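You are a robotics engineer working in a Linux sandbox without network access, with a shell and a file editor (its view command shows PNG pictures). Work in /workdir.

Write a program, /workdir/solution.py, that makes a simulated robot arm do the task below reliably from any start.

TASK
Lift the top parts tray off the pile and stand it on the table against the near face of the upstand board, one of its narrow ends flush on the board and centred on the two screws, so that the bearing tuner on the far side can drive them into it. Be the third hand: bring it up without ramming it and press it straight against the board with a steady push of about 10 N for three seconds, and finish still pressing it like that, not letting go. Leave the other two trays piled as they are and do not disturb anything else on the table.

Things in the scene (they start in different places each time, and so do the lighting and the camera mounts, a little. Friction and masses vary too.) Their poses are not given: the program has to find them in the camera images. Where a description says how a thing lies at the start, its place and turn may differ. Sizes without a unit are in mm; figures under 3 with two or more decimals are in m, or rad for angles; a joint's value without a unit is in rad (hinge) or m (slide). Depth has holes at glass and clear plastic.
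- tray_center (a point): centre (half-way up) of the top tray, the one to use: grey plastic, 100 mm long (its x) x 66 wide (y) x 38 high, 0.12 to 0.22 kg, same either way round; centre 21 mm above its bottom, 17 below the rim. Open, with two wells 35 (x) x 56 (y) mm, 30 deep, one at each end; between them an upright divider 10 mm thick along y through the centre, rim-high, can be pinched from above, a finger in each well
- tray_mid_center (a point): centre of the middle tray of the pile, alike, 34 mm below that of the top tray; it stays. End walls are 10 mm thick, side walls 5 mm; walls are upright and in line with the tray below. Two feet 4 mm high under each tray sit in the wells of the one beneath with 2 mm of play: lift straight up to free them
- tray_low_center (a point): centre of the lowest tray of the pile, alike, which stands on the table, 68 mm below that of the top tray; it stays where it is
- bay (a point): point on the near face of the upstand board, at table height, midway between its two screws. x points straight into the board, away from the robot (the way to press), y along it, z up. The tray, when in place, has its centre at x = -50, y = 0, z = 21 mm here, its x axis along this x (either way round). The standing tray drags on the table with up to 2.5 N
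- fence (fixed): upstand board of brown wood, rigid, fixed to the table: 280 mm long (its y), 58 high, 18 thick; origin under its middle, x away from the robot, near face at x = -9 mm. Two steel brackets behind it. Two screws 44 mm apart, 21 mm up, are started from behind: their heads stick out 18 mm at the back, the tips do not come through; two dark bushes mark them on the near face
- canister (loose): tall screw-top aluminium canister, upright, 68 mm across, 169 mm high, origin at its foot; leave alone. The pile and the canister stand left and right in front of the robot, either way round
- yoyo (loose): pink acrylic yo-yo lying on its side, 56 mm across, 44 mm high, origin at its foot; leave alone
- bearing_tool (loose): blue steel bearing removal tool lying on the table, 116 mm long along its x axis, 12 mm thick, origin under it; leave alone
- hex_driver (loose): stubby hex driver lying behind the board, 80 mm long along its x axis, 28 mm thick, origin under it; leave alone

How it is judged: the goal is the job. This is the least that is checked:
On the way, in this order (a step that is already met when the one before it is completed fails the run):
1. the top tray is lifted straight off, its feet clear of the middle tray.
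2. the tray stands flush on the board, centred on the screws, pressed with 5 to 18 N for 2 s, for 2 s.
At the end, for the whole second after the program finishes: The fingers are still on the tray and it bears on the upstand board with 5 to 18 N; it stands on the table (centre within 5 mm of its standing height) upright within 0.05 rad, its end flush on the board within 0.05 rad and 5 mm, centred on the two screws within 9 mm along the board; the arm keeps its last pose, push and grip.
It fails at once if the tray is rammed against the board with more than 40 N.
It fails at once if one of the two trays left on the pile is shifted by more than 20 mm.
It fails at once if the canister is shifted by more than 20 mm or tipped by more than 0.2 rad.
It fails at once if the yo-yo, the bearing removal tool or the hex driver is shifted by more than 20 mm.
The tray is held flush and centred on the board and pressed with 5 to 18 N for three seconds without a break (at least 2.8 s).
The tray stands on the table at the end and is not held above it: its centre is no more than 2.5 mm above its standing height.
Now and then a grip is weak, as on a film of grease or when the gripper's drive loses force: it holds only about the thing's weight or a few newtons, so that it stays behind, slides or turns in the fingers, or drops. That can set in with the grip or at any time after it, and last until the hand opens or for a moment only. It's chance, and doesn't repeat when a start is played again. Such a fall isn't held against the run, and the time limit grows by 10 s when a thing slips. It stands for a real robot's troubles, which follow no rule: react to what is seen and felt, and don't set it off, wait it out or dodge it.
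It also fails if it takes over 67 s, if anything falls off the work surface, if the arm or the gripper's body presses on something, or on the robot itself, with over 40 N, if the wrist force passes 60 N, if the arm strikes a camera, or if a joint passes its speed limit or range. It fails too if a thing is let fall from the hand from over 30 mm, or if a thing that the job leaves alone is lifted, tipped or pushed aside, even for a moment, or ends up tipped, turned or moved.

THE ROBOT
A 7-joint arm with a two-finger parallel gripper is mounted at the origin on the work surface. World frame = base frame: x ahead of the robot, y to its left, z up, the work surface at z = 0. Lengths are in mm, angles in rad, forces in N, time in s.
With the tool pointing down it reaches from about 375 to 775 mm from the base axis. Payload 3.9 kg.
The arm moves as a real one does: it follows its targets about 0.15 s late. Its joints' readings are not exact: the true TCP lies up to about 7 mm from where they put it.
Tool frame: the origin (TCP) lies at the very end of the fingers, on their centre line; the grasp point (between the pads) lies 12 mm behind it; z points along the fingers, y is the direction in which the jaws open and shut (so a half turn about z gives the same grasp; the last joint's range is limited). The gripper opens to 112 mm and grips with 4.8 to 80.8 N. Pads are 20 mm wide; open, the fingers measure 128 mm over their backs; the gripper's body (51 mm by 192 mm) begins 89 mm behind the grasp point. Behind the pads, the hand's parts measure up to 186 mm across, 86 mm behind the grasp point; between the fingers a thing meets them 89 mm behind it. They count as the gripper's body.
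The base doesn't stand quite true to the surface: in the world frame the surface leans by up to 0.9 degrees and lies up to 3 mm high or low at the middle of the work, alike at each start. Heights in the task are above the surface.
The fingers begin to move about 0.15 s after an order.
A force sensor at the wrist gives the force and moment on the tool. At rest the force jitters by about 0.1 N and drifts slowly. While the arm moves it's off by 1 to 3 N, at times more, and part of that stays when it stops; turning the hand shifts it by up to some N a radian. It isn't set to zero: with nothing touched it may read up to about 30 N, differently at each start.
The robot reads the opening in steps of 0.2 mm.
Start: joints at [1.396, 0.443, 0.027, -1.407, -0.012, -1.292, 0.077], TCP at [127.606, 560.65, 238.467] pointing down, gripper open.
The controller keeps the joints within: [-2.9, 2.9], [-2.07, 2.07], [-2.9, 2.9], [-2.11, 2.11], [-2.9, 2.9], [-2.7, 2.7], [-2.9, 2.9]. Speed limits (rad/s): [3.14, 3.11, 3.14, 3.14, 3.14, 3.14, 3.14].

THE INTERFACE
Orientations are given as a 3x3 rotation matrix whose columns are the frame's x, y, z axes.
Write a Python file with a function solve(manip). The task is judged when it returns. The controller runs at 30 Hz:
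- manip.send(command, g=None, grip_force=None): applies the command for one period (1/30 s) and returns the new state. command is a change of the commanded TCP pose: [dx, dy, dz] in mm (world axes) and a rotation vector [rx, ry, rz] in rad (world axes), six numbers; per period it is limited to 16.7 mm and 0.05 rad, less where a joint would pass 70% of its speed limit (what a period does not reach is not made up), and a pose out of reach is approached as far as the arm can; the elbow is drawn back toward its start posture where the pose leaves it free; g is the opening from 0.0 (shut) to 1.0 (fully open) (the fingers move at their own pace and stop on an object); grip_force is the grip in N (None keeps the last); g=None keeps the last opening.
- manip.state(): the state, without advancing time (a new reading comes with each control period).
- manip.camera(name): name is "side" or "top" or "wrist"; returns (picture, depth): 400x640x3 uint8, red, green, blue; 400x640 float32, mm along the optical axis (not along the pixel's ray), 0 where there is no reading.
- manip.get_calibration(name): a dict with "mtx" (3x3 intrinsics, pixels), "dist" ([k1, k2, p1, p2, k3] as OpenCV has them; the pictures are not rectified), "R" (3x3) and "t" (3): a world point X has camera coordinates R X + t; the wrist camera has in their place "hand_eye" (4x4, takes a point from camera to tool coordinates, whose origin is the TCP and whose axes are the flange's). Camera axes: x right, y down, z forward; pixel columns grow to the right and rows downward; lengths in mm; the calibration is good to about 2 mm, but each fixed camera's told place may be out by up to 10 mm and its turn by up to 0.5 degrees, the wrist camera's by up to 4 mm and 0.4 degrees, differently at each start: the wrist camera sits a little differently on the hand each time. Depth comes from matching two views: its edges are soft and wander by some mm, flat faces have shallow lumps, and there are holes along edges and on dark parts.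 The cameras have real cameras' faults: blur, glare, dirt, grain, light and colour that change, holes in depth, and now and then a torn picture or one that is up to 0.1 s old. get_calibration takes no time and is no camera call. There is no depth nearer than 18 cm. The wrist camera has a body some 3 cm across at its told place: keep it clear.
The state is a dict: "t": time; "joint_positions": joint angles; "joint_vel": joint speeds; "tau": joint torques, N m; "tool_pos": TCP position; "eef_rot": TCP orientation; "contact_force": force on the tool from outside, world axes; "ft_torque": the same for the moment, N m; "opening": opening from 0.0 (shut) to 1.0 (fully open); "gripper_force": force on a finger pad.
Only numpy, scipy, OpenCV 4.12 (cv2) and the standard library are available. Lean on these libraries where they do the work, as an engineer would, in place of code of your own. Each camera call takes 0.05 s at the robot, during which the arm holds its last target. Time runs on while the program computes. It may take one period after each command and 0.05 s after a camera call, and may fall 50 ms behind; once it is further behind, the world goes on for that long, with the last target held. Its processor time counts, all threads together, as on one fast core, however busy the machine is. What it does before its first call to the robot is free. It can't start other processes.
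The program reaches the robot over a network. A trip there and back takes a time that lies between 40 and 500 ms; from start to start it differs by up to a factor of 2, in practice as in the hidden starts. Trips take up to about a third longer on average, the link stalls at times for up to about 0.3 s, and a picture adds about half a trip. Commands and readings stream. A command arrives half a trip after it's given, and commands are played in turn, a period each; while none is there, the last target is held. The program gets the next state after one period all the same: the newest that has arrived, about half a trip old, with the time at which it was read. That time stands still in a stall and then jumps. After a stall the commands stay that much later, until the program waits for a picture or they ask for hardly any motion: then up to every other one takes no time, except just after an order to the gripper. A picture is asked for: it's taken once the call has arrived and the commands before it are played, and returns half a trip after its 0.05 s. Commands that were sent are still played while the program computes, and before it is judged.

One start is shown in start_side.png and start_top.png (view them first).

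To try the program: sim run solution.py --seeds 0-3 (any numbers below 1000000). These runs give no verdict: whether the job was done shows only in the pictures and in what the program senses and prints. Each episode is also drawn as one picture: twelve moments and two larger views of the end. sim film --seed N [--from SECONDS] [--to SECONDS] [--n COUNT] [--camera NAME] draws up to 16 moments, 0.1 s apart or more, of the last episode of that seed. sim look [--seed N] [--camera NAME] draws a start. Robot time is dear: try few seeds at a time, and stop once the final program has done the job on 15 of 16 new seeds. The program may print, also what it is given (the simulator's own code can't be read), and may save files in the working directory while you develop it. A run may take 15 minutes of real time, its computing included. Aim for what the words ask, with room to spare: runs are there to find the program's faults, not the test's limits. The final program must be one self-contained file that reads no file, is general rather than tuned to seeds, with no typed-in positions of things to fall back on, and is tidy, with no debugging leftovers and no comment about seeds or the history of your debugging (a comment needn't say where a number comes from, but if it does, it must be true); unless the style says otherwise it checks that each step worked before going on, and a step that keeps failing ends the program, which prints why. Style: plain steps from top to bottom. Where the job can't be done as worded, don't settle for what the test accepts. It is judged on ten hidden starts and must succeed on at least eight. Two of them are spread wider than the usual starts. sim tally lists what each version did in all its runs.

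View /workdir/start_side.png

View /workdir/start_top.png

```bash
cd /workdir; ls -la; sim --help; sim run --help; sim look --help; sim film --help; nproc; python3 -V
```

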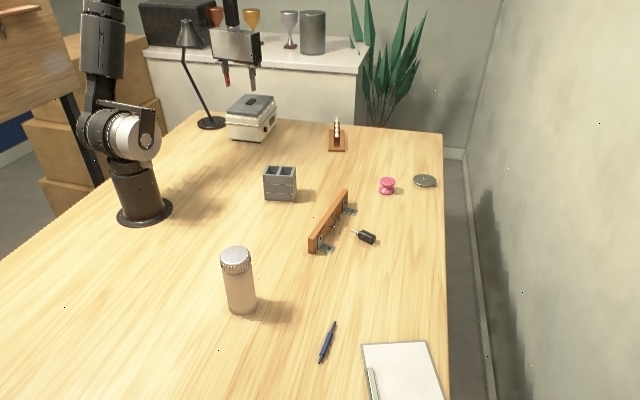

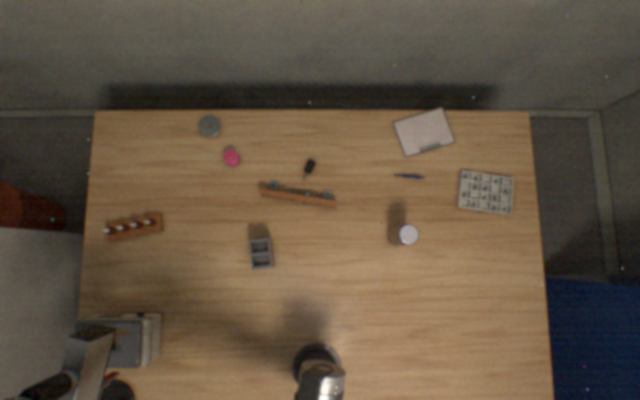

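```text
total 596
drwxr-xr-x  3 agent agent   4096 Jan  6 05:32 .
drwxr-xr-x 23 root  root    4096 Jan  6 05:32 ..
drwxr-xr-x  2 agent agent   4096 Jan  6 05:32 pics
-rw-r--r--  1 agent agent 310703 Jan  1  1970 start_side.png
-rw-r--r--  1 agent agent 284355 Jan  1  1970 start_top.png
usage: sim [-h] {run,look,film,tally} ...

positional arguments:
  {run,look,film,tally}

options:
  -h, --help            show this help message and exit
usage: sim run [-h] [--seeds SEEDS] [--film] program

positional arguments:
  program

options:
  -h, --help     show this help message and exit
  --seeds SEEDS
  --film
usage: sim look [-h] [--seed SEED] [--camera CAMERA]

options:
  -h, --help       show this help message and exit
  --seed SEED
  --camera CAMERA
usage: sim film [-h] [--seed SEED] [--from START] [--to STOP] [--n N]
                [--camera CAMERA]

options:
  -h, --help       show this help message and exit
  --seed SEED
  --from START
  --to STOP
  --n N
  --camera CAMERA
4
Python 3.13.15
```

```bash
cd /workdir; mkdir -p data; cat > cap.py <<'E'
import numpy as np, pickle, time, os
def solve(m):
    d={}
    s=m.state(); print(s)
    for c in ("top","side","wrist"):
        d[c]=(m.camera(c),m.get_calibration(c)); print(c,m.state()['t'],d[c][1])
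    d['s']=m.state()
    for i in range(10):
        s=m.send([0]*6); print(s['t'],s['contact_force'])
    pickle.dump(d,open('data/start_%d.pkl'%(time.time()*1000%1e8),'wb'))
E
sim run cap.py --seeds 0-2; ls data pics
```

```text
seed 0: ran (2.18 s)
  peaks (forces smoothed over 0.04 s; joint_speed as a share of its limit): {'wrist_N': 0.15, 'joint_speed': 0.0}
  printed:
    {'t': 0.0, 'joint_positions': array([ 1.39588664,  0.44352811,  0.02747918, -1.40801719, -0.0121034 ,
           -1.29159563,  0.07700242]), 'joint_vel': array([-0.00153353, -0.00074132, -0.00121038, -0.0003839 ,  0.00068977,
            0.00221535,  0.00072489]), 'tau': array([ 3.25987805e-01, -3.29472429e+01, -1.36293154e+00,  1.77485664e+01,
           -6.97756128e-01, -3.19530649e-02,  1.27220491e-02]), 'tool_pos': array([127.48457896, 560.31984173, 237.8322831 ]), 'eef_rot': array([[ 2.21876414e-01,  9.75074729e-01, -3.61153278e-04],
           [ 9.75073805e-01, -2.21876701e-01, -1.34353508e-03],
           [-1.39017860e-03, -5.40523560e-05, -9.99999032e-01]]), 'contact_force': array([  4.49896899,   8.53924713, -14.29636366]), 'ft_torque': array([ 0.22604067, -0.27626318, -0.09685281]), 'gripper_force': 0.0, 'opening': 0.9991079393398751}
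    top 0.1333 {'mtx': array([[334.28571429,   0.        , 321.5       ],
           [  0.        , 334.28571429, 205.5       ],
           [  0.        ,   0.        ,   1.        ]]), 'dist': array([-0.0298,  0.    ,  0.    ,  0.    ,  0.    ]), 'R': array([[-0.0101664 , -0.99994751,  0.0012772 ],
           [-0.98491523,  0.0097929 , -0.17276022],
           [ 0.17273864, -0.00301428, -0.98496308]]), 't': array([  -6.6753695 ,  590.57538929, 1118.46324996])}
    side 0.2667 {'mtx': array([[399.1,   0. , 322.9],
           [  0. , 399.1, 210.5],
           [  0. ,   0. ,   1. ]]), 'dist': array([0.0277, 0.    , 0.    , 0.    , 0.    ]), 'R': array([[ 0.97272754,  0.2314181 ,  0.01570959],
           [ 0.14822264, -0.56807586, -0.8095183 ],
           [-0.17841295,  0.78976926, -0.58688443]]), 't': array([-566.24160411,  -28.7849967 , 1294.31809728])}
    wrist 0.4583 {'mtx': array([[461.42,   0.  , 320.74],
           [  0.  , 461.4 , 205.12],
           [  0.  ,   0.  ,   1.  ]]), 'dist': array([ 0.00547, -0.0467 , -0.00018, -0.0003 ,  0.03208]), 'hand_eye': array([[ 4.72193051e-05, -9.66372232e-01, -2.57147247e-01,
             7.94455472e+01],
           [ 9.99999843e-01,  1.89040966e-04, -5.26797948e-04,
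             1.73756905e+01],
           [ 5.57694273e-04, -2.57147182e-01,  9.66372090e-01,
            -1.90295576e+02],
           [ 0.00000000e+00,  0.00000000e+00,  0.00000000e+00,
             1.00000000e+00]])}
    0.4917 [  4.43299836   8.61639045 -14.38752688]
    0.5333 [  4.41918695   8.88917386 -14.43440015]
    0.5667 [  4.45309486   8.54246607 -14.50798573]
    0.5917 [  4.28272551   8.846359   -14.58469812]
    0.625 [  4.40116816   8.58191477 -14.46966581]
    0.6583 [  4.42380995   8.53724325 -14.36793869]
    0.7 [  4.37043345   8.49138519 -14.37601772]
    0.7333 [  4.47354068   8.58323381 -14.52773476]
    0.7667 [  4.47001452   8.47365943 -14.46531483]
    0.7917 [  4.60213572   8.62096355 -14.44903328]
seed 1: ran (2.48 s)
  peaks (forces smoothed over 0.04 s; joint_speed as a share of its limit): {'wrist_N': 0.15, 'joint_speed': 0.0}
  printed:
    {'t': 0.0, 'joint_positions': array([ 1.39588816,  0.4435295 ,  0.02747706, -1.4080187 , -0.01210297,
           -1.29159161,  0.07699941]), 'joint_vel': array([-0.00131227, -0.00017939,  0.00167642,  0.00092508,  0.0008797 ,
            0.00106683,  0.00115838]), 'tau': array([ 3.27850811e-01, -3.29333803e+01, -1.35626732e+00,  1.77650682e+01,
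           -6.85407563e-01, -2.66288825e-02,  1.25049992e-02]), 'tool_pos': array([127.4847522 , 560.3203175 , 237.83099494]), 'eef_rot': array([[ 2.21873968e-01,  9.75075285e-01, -3.60546804e-04],
           [ 9.75074363e-01, -2.21874255e-01, -1.34252273e-03],
           [-1.38905679e-03, -5.36890991e-05, -9.99999034e-01]]), 'contact_force': array([ 1.24186079, -8.21755292, -3.68858391]), 'ft_torque': array([-0.09092637,  0.01137997, -0.08211007]), 'gripper_force': 0.0, 'opening': 0.9991079393398751}
    top 0.1833 {'mtx': array([[334.28571429,   0.        , 321.5       ],
           [  0.        , 334.28571429, 205.5       ],
           [  0.        ,   0.        ,   1.        ]]), 'dist': array([-0.0298,  0.    ,  0.    ,  0.    ,  0.    ]), 'R': array([[-0.01968629, -0.99978071, -0.0071398 ],
           [-0.98318   ,  0.02065534, -0.18146749],
           [ 0.18157518,  0.00344729, -0.98337102]]), 't': array([  18.91375808,  581.18350498, 1134.60455734])}
    side 0.4417 {'mtx': array([[399.1,   0. , 322.9],
           [  0. , 399.1, 210.5],
           [  0. ,   0. ,   1. ]]), 'dist': array([0.0277, 0.    , 0.    , 0.    , 0.    ]), 'R': array([[ 0.97780337,  0.20902695, -0.01443266],
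           [ 0.11401193, -0.58859583, -0.80034756],
           [-0.17578922,  0.78093705, -0.59936256]]), 't': array([-570.3206079 ,   -7.18783756, 1291.52029446])}
    wrist 0.6833 {'mtx': array([[461.42,   0.  , 320.74],
           [  0.  , 461.4 , 205.12],
           [  0.  ,   0.  ,   1.  ]]), 'dist': array([ 0.00547, -0.0467 , -0.00018, -0.0003 ,  0.03208]), 'hand_eye': array([[ 4.72193051e-05, -9.66372232e-01, -2.57147247e-01,
             7.94457878e+01],
           [ 9.99999843e-01,  1.89040966e-04, -5.26797948e-04,
             1.73735248e+01],
           [ 5.57694273e-04, -2.57147182e-01,  9.66372090e-01,
            -1.90297316e+02],
           [ 0.00000000e+00,  0.00000000e+00,  0.00000000e+00,
             1.00000000e+00]])}
    0.7083 [ 1.37089511 -8.29496483 -3.86142931]
    0.7583 [ 1.16355983 -8.20616748 -3.79069395]
    0.7917 [ 1.34412251 -8.18079925 -3.76849273]
    0.825 [ 1.35758127 -8.40167589 -3.76657106]
    0.8583 [ 1.29830743 -8.32679057 -3.77117535]
    0.8917 [ 1.48058826 -8.39672983 -3.92641873]
    0.925 [ 1.31225685 -8.20957469 -3.70564384]
    0.9583 [ 1.36000713 -8.13914717 -3.74953567]
    0.9917 [ 1.35003806 -8.34593588 -4.02682412]
    1.025 [ 1.24255452 -8.27869677 -3.88740117]
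seed 2: ran (2.18 s)
  peaks (forces smoothed over 0.04 s; joint_speed as a share of its limit): {'wrist_N': 0.15, 'joint_speed': 0.0}
  printed:
    {'t': 0.0, 'joint_positions': array([ 1.39589021,  0.44352956,  0.02747803, -1.40801733, -0.01210462,
           -1.29159039,  0.07700043]), 'joint_vel': array([ 0.00092278,  0.00042431,  0.00094951, -0.00148699,  0.00069291,
            0.00029478,  0.00069066]), 'tau': array([ 3.25737720e-01, -3.29461046e+01, -1.37698596e+00,  1.77484152e+01,
           -6.93958340e-01, -3.10122347e-02, -2.27246787e-03]), 'tool_pos': array([127.48382418, 560.32174218, 237.83150372]), 'eef_rot': array([[ 2.21871670e-01,  9.75075809e-01, -3.59008371e-04],
           [ 9.75074889e-01, -2.21871955e-01, -1.34017116e-03],
           [-1.38642236e-03, -5.27140340e-05, -9.99999038e-01]]), 'contact_force': array([ -0.3373398 ,  -3.06822344, -12.28920192]), 'ft_torque': array([ 0.08589096,  0.18263361, -0.0500476 ]), 'gripper_force': 0.0, 'opening': 0.9991079393398751}
    top 0.1333 {'mtx': array([[334.28571429,   0.        , 321.5       ],
           [  0.        , 334.28571429, 205.5       ],
           [  0.        ,   0.        ,   1.        ]]), 'dist': array([-0.0298,  0.    ,  0.    ,  0.    ,  0.    ]), 'R': array([[ 0.01350363, -0.99955986,  0.02641464],
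           [-0.98381633, -0.01800204, -0.17827323],
           [ 0.17867029, -0.02357982, -0.98362641]]), 't': array([ -19.63569934,  594.2680599 , 1143.5313481 ])}
    side 0.2917 {'mtx': array([[399.1,   0. , 322.9],
           [  0. , 399.1, 210.5],
           [  0. ,   0. ,   1. ]]), 'dist': array([0.0277, 0.    , 0.    , 0.    , 0.    ]), 'R': array([[ 0.9740182 ,  0.22512414,  0.0246511 ],
           [ 0.15872341, -0.60095122, -0.78336741],
           [-0.16154081,  0.76692682, -0.6210699 ]]), 't': array([-581.88992825,  -44.3866317 , 1292.87991458])}
    wrist 0.4667 {'mtx': array([[461.42,   0.  , 320.74],
           [  0.  , 461.4 , 205.12],
           [  0.  ,   0.  ,   1.  ]]), 'dist': array([ 0.00547, -0.0467 , -0.00018, -0.0003 ,  0.03208]), 'hand_eye': array([[ 4.72193051e-05, -9.66372232e-01, -2.57147247e-01,
             7.94424166e+01],
           [ 9.99999843e-01,  1.89040966e-04, -5.26797948e-04,
             1.73738035e+01],
           [ 5.57694273e-04, -2.57147182e-01,  9.66372090e-01,
            -1.90300675e+02],
           [ 0.00000000e+00,  0.00000000e+00,  0.00000000e+00,
             1.00000000e+00]])}
    0.5 [ -0.42605059  -3.07497305 -12.3956713 ]
    0.5333 [ -0.13541748  -3.06590168 -12.12263746]
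    0.5667 [ -0.32407394  -3.11068017 -12.16572938]
    0.5917 [ -0.20792292  -3.15980434 -12.1790504 ]
    0.6333 [ -0.12655964  -2.8693672  -12.28105061]
    0.6667 [ -0.06384842  -3.04451203 -12.38866623]
    0.6917 [ -0.04488805  -2.93097006 -12.4074327 ]
    0.7333 [ -0.16442893  -3.08812624 -12.36898944]
    0.7667 [ -0.21212768  -3.17779129 -12.40993037]
    0.8 [ -0.27480128  -3.03529554 -12.23069626]
seed 0 drawn, picture: /workdir/pics/film_3_0.png
seed 1 drawn, picture: /workdir/pics/film_3_1.png
seed 2 drawn, picture: /workdir/pics/film_3_2.png
3 run
data:
start_13587256.pkl
start_13587581.pkl
start_13587632.pkl

pics:
film_3_0.png
film_3_1.png
film_3_2.png
```

```bash
cd /workdir; ls -lt data; cat > hm.py <<'E'
import numpy as np, cv2, pickle, glob, sys
def cloud(depth,cal,R,t):
    v,u=np.mgrid[:400,:640]
    n=cv2.undistortPoints(np.stack([u,v],-1).reshape(-1,1,2).astype(np.float64),cal['mtx'],cal['dist']).reshape(400,640,2)
    P=np.dstack([n,np.ones((400,640))])*depth[...,None]
    return (P-t)@R
if __name__=='__main__':
  rows=[]
  for f in sorted(glob.glob('data/start*')):
    d=pickle.load(open(f,'rb')); r=[]
    for c in ('top','side'):
        (im,dep),cal=d[c]
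        P=cloud(dep,cal,cal['R'],cal['t'])
        h=cv2.applyColorMap(np.clip((P[...,2]+20)/160*255,0,255).astype(np.uint8),cv2.COLORMAP_TURBO); h[dep==0]=0
        if c=='top': r.append(im[...,::-1])
        r.append(h)
    rows.append(np.hstack(r))
  cv2.imwrite('v.png',np.vstack(rows))
E
python3 hm.py; for s in 3 4 5 6 7 8; do sim look --seed $s --camera top; done
```

View /workdir/v.png

```text
total 15768
-rw-r--r-- 1 agent agent 5378233 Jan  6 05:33 start_13587632.pkl
-rw-r--r-- 1 agent agent 5378233 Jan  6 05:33 start_13587581.pkl
-rw-r--r-- 1 agent agent 5378233 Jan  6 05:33 start_13587256.pkl
picture: /workdir/pics/look_1.png
picture: /workdir/pics/look_2.png
picture: /workdir/pics/look_3.png
picture: /workdir/pics/look_4.png
picture: /workdir/pics/look_5.png
picture: /workdir/pics/look_6.png
```

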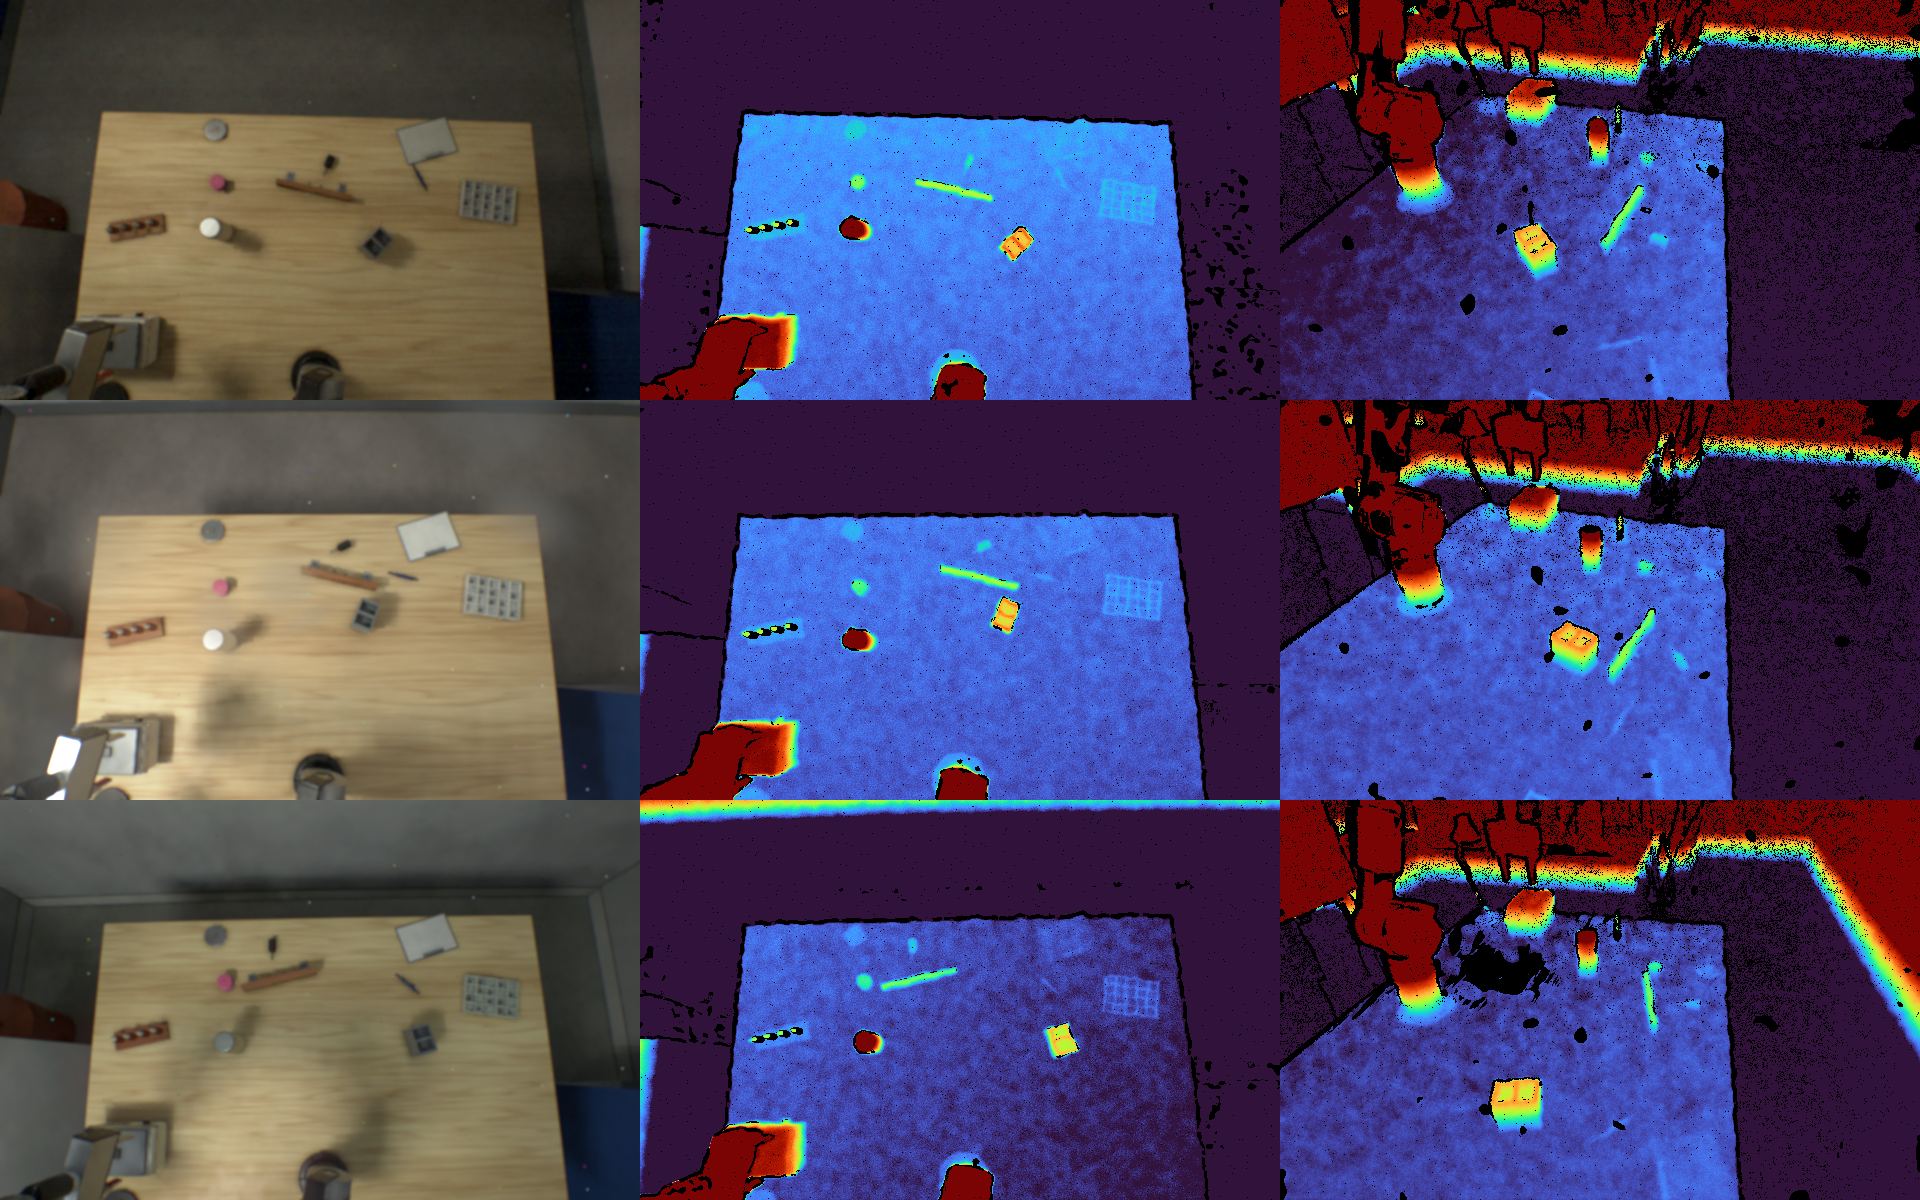

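```bash
cd /workdir; python3 -c "
import cv2,numpy as np
I=[cv2.imread('pics/look_%d.png'%i) for i in range(1,7)];print(I[0].shape)
cv2.imwrite('v.png',np.vstack([np.hstack(I[:3]),np.hstack(I[3:])]))"
```

View /workdir/v.png

View /workdir/pics/film_3_1.png

```text
(400, 640, 3)
```

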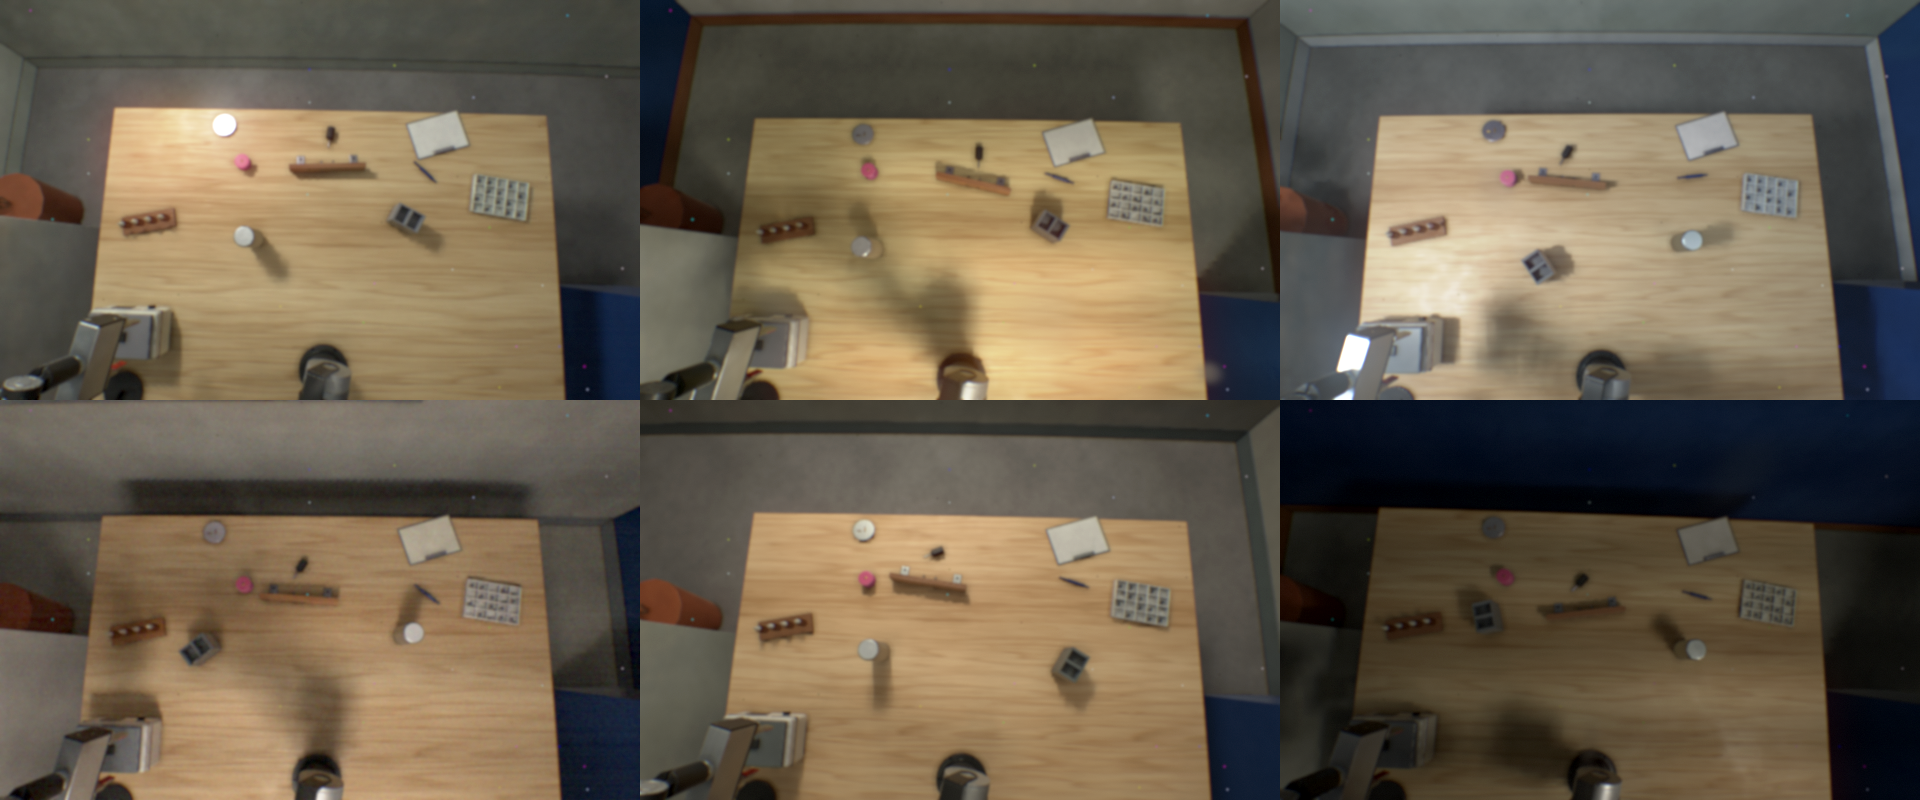

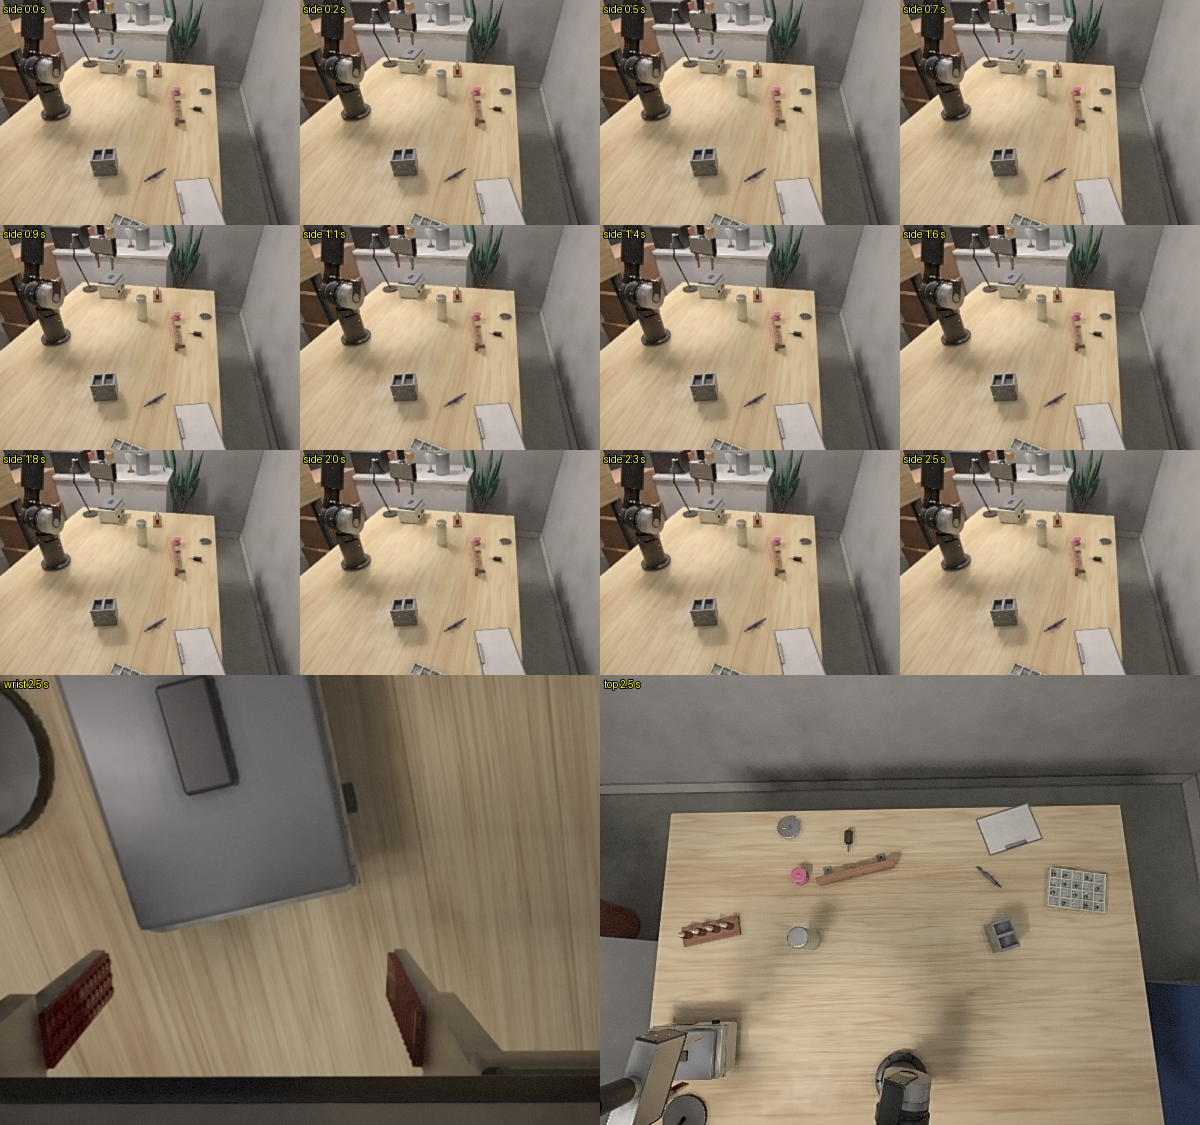

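```bash
cd /workdir; cat > base.py <<'E'
import numpy as np, cv2, pickle, time
from scipy.spatial.transform import Rotation as Rot
def cloud(depth,cal,R,t,step=1):
    v,u=np.mgrid[:400:step,:640:step]
    n=cv2.undistortPoints(np.stack([u,v],-1).reshape(-1,1,2).astype(np.float64),cal['mtx'],cal['dist']).reshape(*u.shape,2)
    P=np.dstack([n,np.ones(u.shape)])*depth[::step,::step,None]
    return (P-t)@R
def plane(Q):
    A=np.c_[Q[:,:2],np.ones(len(Q))]; c=np.array([0,0,np.median(Q[:,2])])
    for tol in (20,10,6):
        k=abs(A@c-Q[:,2])<tol; c=np.linalg.lstsq(A[k],Q[k,2],rcond=None)[0]
    return c
def coarse(dep,cal):
    P=cloud(dep,cal,cal['R'],cal['t'])
    r=np.hypot(P[...,0],P[...,1])
    ok=(dep>0)&(P[...,0]>200)&(r<900)&(abs(P[...,1])<600)
    c=plane(P[ok&(abs(P[...,2])<40)][::5])
    h=P[...,2]-P[...,0]*c[0]-P[...,1]*c[1]-c[2]
    out=[]
    for lo in (35,80,140):
        m=cv2.morphologyEx((ok&(h>lo)).astype(np.uint8),cv2.MORPH_CLOSE,np.ones((3,3)))
        n,L=cv2.connectedComponents(m)
        for i in range(1,n):
            k=(L==i)&ok&(h>lo)
            if k.sum()<40: continue
            (cx,cy),(a,b),an=cv2.minAreaRect(P[k][:,:2].astype(np.float32))
            if a<b: a,b,an=b,a,an+90
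            out.append((lo,cx,cy,a,b,np.radians(an),np.percentile(h[k],80)))
    return c,out
def down(yaw):
    c,s=np.cos(yaw),np.sin(yaw)
    return np.array([[c,s,0],[s,-c,0],[0,0,-1.]])
class Arm:
    def __init__(s,m):
        s.m=m; st=m.state(); s.p=st['tool_pos'].copy(); s.R=st['eef_rot'].copy(); s.log=[]
    def step(s,p,R,**k):
        st=s.m.send(np.r_[p-s.p,Rot.from_matrix(R@s.R.T).as_rotvec()],**k); s.p=p.copy(); s.R=R.copy(); s.log.append((s.p,s.R,st)); return st
    def move(s,p,R,v=250,w=1.0,**k):
        p0,R0=s.p,s.R; p=np.array(p,float); rv=Rot.from_matrix(R@R0.T).as_rotvec()
        T=max(1.57*np.linalg.norm(p-p0)/v,1.57*np.linalg.norm(rv)/w,.4); n=int(T*30)
        for i in range(1,n+1):
            a=.5-.5*np.cos(np.pi*i/n); s.step(p0+a*(p-p0),Rot.from_rotvec(a*rv).as_matrix()@R0,**k)
    def wait(s,T,**k):
        for i in range(int(T*30)): st=s.step(s.p,s.R,**k)
        return st
if __name__=='__main__':
    import glob
    for f in sorted(glob.glob('data/start*')):
        d=pickle.load(open(f,'rb')); (im,dep),cal=d['top']; c,o=coarse(dep,cal); print(c); print(np.array(o).round(2))
E
python3 -c "
import numpy as np;np.set_printoptions(suppress=True);exec(open('base.py').read())"
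cat base.py | sed '/^if __name__/,$d' > cap2.py; cat >> cap2.py <<'E'
def solve(m):
    np.set_printoptions(suppress=True,precision=2)
    A=Arm(m); D={'cal':m.get_calibration('wrist'),'v':[]}
    def snap(n):
        A.wait(.7); im,dep=m.camera('wrist'); st=A.wait(.04); D['v'].append((n,im,dep,st)); print(n,st['t'],st['tool_pos']-A.p,st['joint_positions'],st['contact_force'])
    im,dep=m.camera('top'); cal=m.get_calibration('top'); c,o=coarse(dep,cal); D['top']=((im,dep),cal)
    snap('start')
    pile=[x for x in o if x[0]==80 and 85<x[3]<130 and 50<x[4]<95 and x[6]<130][0]
    b=[x for x in o if x[0]==35 and x[3]>240 and x[4]<50][0]
    print(pile,b)
    by=(b[5]%np.pi)-np.pi/2; bx=np.array([np.cos(by),np.sin(by),0]); B=np.array([b[1],b[2],0])-9*bx
    A.move(A.p+[30,0,40],A.R)
    A.move([380,330,280],down(.8))
    A.move(B-130*bx+[0,0,220],down(by+np.pi/2),g=.32); snap('b0')
    A.move(B-130*bx+[0,0,140],down(by+np.pi/2)); snap('b1')
    A.move(B-130*bx+[0,0,220],down(by))
    A.move(B-130*bx+[0,0,140],down(by-np.pi/2)); snap('b2')
    az=np.arctan2(pile[2],pile[1]); y=pile[5]+np.pi/2; y=az+(y-az+np.pi/2)%np.pi-np.pi/2
    A.move(A.p+[0,0,90],down(by-.7))
    R=down(y); Pp=np.array([pile[1],pile[2],0])
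    A.move(Pp+[0,0,230],R); snap('p0')
    A.move(Pp+[0,0,165]-35*R[:,0],R); snap('p1')
    A.move(Pp+[0,0,130],R); snap('p2')
    D['log']=A.log
    pickle.dump(D,open('data/w_%d.pkl'%pile[1],'wb'))
E
sim run cap2.py --seeds 0,1,8
```

```text
[ 0.01400764  0.00196936 -0.84415478]
[[  35.    677.12  367.07   43.27   43.18    1.64   44.8 ]
 [  35.    656.41   19.63  281.24   28.11    1.36   55.74]
 [  35.    506.82  359.9   108.39   69.16    1.3   167.58]
 [  35.    464.28 -207.89  118.86   76.9     2.28   95.17]
 [  35.    203.96  572.64   55.47   14.07    1.39   97.02]
 [  35.    219.84  555.9    86.93   39.43    1.57  452.6 ]
 [  80.    499.13  343.     71.52   61.62    1.33  167.91]
 [  80.    462.99 -199.88  100.8    65.99    2.3    98.76]
 [  80.    202.59  571.78   51.38    4.71    1.58  107.11]
 [  80.    219.84  555.9    86.93   39.43    1.57  452.6 ]
 [ 140.    494.73  344.02   68.38   57.66    1.07  168.56]
 [ 140.    219.84  555.9    86.93   39.43    1.57  452.6 ]]
[ 0.00892005  0.00161104 -4.62988571]
[[  35.    695.18  -75.78  286.27   28.38    1.31   56.84]
 [  35.    665.95  356.49   49.52   44.27    0.99   44.58]
 [  35.    558.51 -166.71  121.58   79.55    2.78   93.97]
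 [  35.    478.28  347.72  121.32   73.87    1.38  168.57]
 [  35.    202.22  573.58   55.1    12.74    1.35   87.98]
 [  35.    220.47  555.37   85.72   39.89    1.54  453.7 ]
 [  80.    552.62 -162.16  103.8    64.84    2.74   97.86]
 [  80.    470.93  329.23   80.31   62.1     1.45  168.91]
 [  80.    220.47  555.37   85.72   39.89    1.54  453.7 ]
 [ 140.    469.57  326.79   73.7    53.75    1.32  169.43]
 [ 140.    220.47  555.37   85.72   39.89    1.54  453.7 ]]
[  0.0090913    0.00762457 -14.26388147]
[[  35.    690.84  162.31  277.5    28.47    1.8    56.74]
 [  35.    682.98  363.71   48.79   46.36    0.     45.98]
 [  35.    454.76 -343.75  114.84   99.26    0.35   94.69]
 [  35.    461.57  338.26  102.43   75.54    1.31  169.96]
 [  35.    211.21  558.92   74.7    22.35    1.57  454.78]
 [  80.    452.56 -334.93   98.45   79.22    0.29   96.46]
 [  80.    454.45  322.48   67.76   64.52    1.19  170.24]
 [  80.    211.21  558.92   74.7    22.35    1.57  454.78]
 [ 140.    453.8   318.34   62.2    61.4     0.08  171.03]
 [ 140.    211.21  558.92   74.7    22.35    1.57  454.78]]
seed 0: ran (23.97 s, 0.06 s of it while the program computed)
  peaks (forces smoothed over 0.04 s; joint_speed as a share of its limit): {'wrist_N': 1.72, 'joint_speed': 0.34}
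  printed:
    start 1.0917 [0.06 0.35 0.29] [ 1.4   0.44  0.03 -1.41 -0.01 -1.29  0.08] [  4.63   8.66 -14.38]
    (80, 552.6179809570312, -162.1624298095703, 103.79653930664062, 64.83570861816406, np.float64(2.741545510969377), np.float64(97.86437036957817)) (35, 695.1849365234375, -75.77503967285156, 286.27349853515625, 28.383153915405273, np.float64(1.3084814841667622), np.float64(56.84251930398229))
    b0 7.0 [ 1.57  0.39 -0.33] [ 0.05  0.45 -0.08 -1.45  0.04 -1.24 -1.34] [  4.44   9.1  -14.09]
    b1 8.425 [0.08 0.6  0.52] [ 0.03  0.52 -0.05 -1.57  0.03 -1.05 -1.34] [  4.47   8.47 -14.13]
    b2 14.25 [-0.01  0.37  0.01] [ 0.17  0.57 -0.26 -1.53  0.16 -1.07  1.71] [  2.57   0.36 -14.09]
    p0 19.9167 [0.12 0.3  0.63] [-0.34  0.43  0.17 -1.45 -0.07 -1.27 -1.33] [  5.3    8.53 -14.09]
    p1 21.2667 [-1.23 -0.52 -0.02] [-0.35  0.48  0.1  -1.55 -0.05 -1.12 -1.41] [  5.29   8.67 -14.12]
    p2 22.5833 [-1.34  0.56 -0.38] [-0.27  0.53  0.07 -1.57 -0.04 -1.04 -1.36] [  5.23   8.53 -14.35]
seed 1: ran (23.33 s, 0.06 s of it while the program computed)
  peaks (forces smoothed over 0.04 s; joint_speed as a share of its limit): {'wrist_N': 1.64, 'joint_speed': 0.43}
  printed:
    start 1.2333 [0.06 0.35 0.29] [ 1.4   0.44  0.03 -1.41 -0.01 -1.29  0.08] [ 1.24 -8.35 -3.85]
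    (80, 452.5639343261719, -334.9290466308594, 98.45096588134766, 79.22161865234375, np.float64(0.290663726378837), np.float64(96.4552042170069)) (35, 690.8378295898438, 162.3077392578125, 277.4999084472656, 28.471113204956055, np.float64(1.8011134220837832), np.float64(56.73779400122124))
    b0 6.3333 [0.26 0.44 0.7 ] [ 0.3   0.45 -0.01 -1.44  0.   -1.25 -1.51] [ 1.6  -6.71 -3.79]
    b1 7.825 [ 0.27 -0.4   0.45] [ 0.3   0.52 -0.01 -1.56  0.01 -1.06 -1.51] [ 2.28 -6.88 -3.35]
    b2 13.6917 [-0.01  0.35  0.02] [ 0.46  0.58 -0.24 -1.5   0.15 -1.08  1.52] [-2.79 -4.34 -3.81]
    p0 19.0667 [0.14 0.46 0.48] [-0.48  0.46 -0.13 -1.42  0.06 -1.26  0.66] [-2.91 -4.99 -3.68]
    p1 20.5 [ 0.92  1.87 -0.27] [-0.45  0.45 -0.1  -1.62  0.05 -1.08  0.71] [-2.88 -4.69 -3.84]
    p2 21.8833 [ 0.7   0.03 -0.48] [-0.52  0.53 -0.06 -1.58  0.04 -1.03  0.68] [-2.91 -4.37 -3.48]
seed 8: ran (24.8 s, 0.06 s of it while the program computed)
  peaks (forces smoothed over 0.04 s; joint_speed as a share of its limit): {'wrist_N': 1.75, 'joint_speed': 0.4}
  printed:
    start 1.25 [0.06 0.35 0.29] [ 1.4   0.44  0.03 -1.41 -0.01 -1.29  0.08] [0.08 0.08 7.13]
    (80, 535.535888671875, 379.5920104980469, 104.04401397705078, 76.84950256347656, np.float64(0.22105249048871908), np.float64(99.64127222519888)) (35, 561.58203125, 37.38243103027344, 275.478515625, 26.04404640197754, np.float64(1.705860746908543), np.float64(57.363569501221235))
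    b0 6.8583 [-0.11  1.04 -0.39] [ 0.3   0.2  -0.19 -1.82  0.04 -1.13 -1.61] [ 0.98 -0.28  7.12]
    b1 8.3417 [0.17 0.29 0.7 ] [ 0.28  0.29 -0.18 -1.94  0.06 -0.92 -1.63] [ 1.06 -0.34  7.27]
    b2 14.375 [-0.39  0.34 -0.87] [ 0.46  0.36 -0.4  -1.89  0.17 -0.93  1.42] [2.79 6.55 7.12]
    p0 20.5583 [0.04 0.13 0.64] [ 0.53  0.59  0.25 -1.18 -0.14 -1.38 -1.02] [ 0.8  -0.18  7.23]
    p1 21.9667 [-0.17 -1.39 -0.22] [ 0.53  0.61  0.16 -1.32 -0.1  -1.22 -1.09] [ 1.17 -0.36  7.26]
    p2 23.375 [0.31 0.12 0.65] [ 0.6   0.67  0.13 -1.31 -0.09 -1.16 -1.05] [0.96 0.17 7.06]
seed 0 drawn, picture: /workdir/pics/film_6_0.png
seed 1 drawn, picture: /workdir/pics/film_6_1.png
seed 8 drawn, picture: /workdir/pics/film_6_8.png
3 run
```

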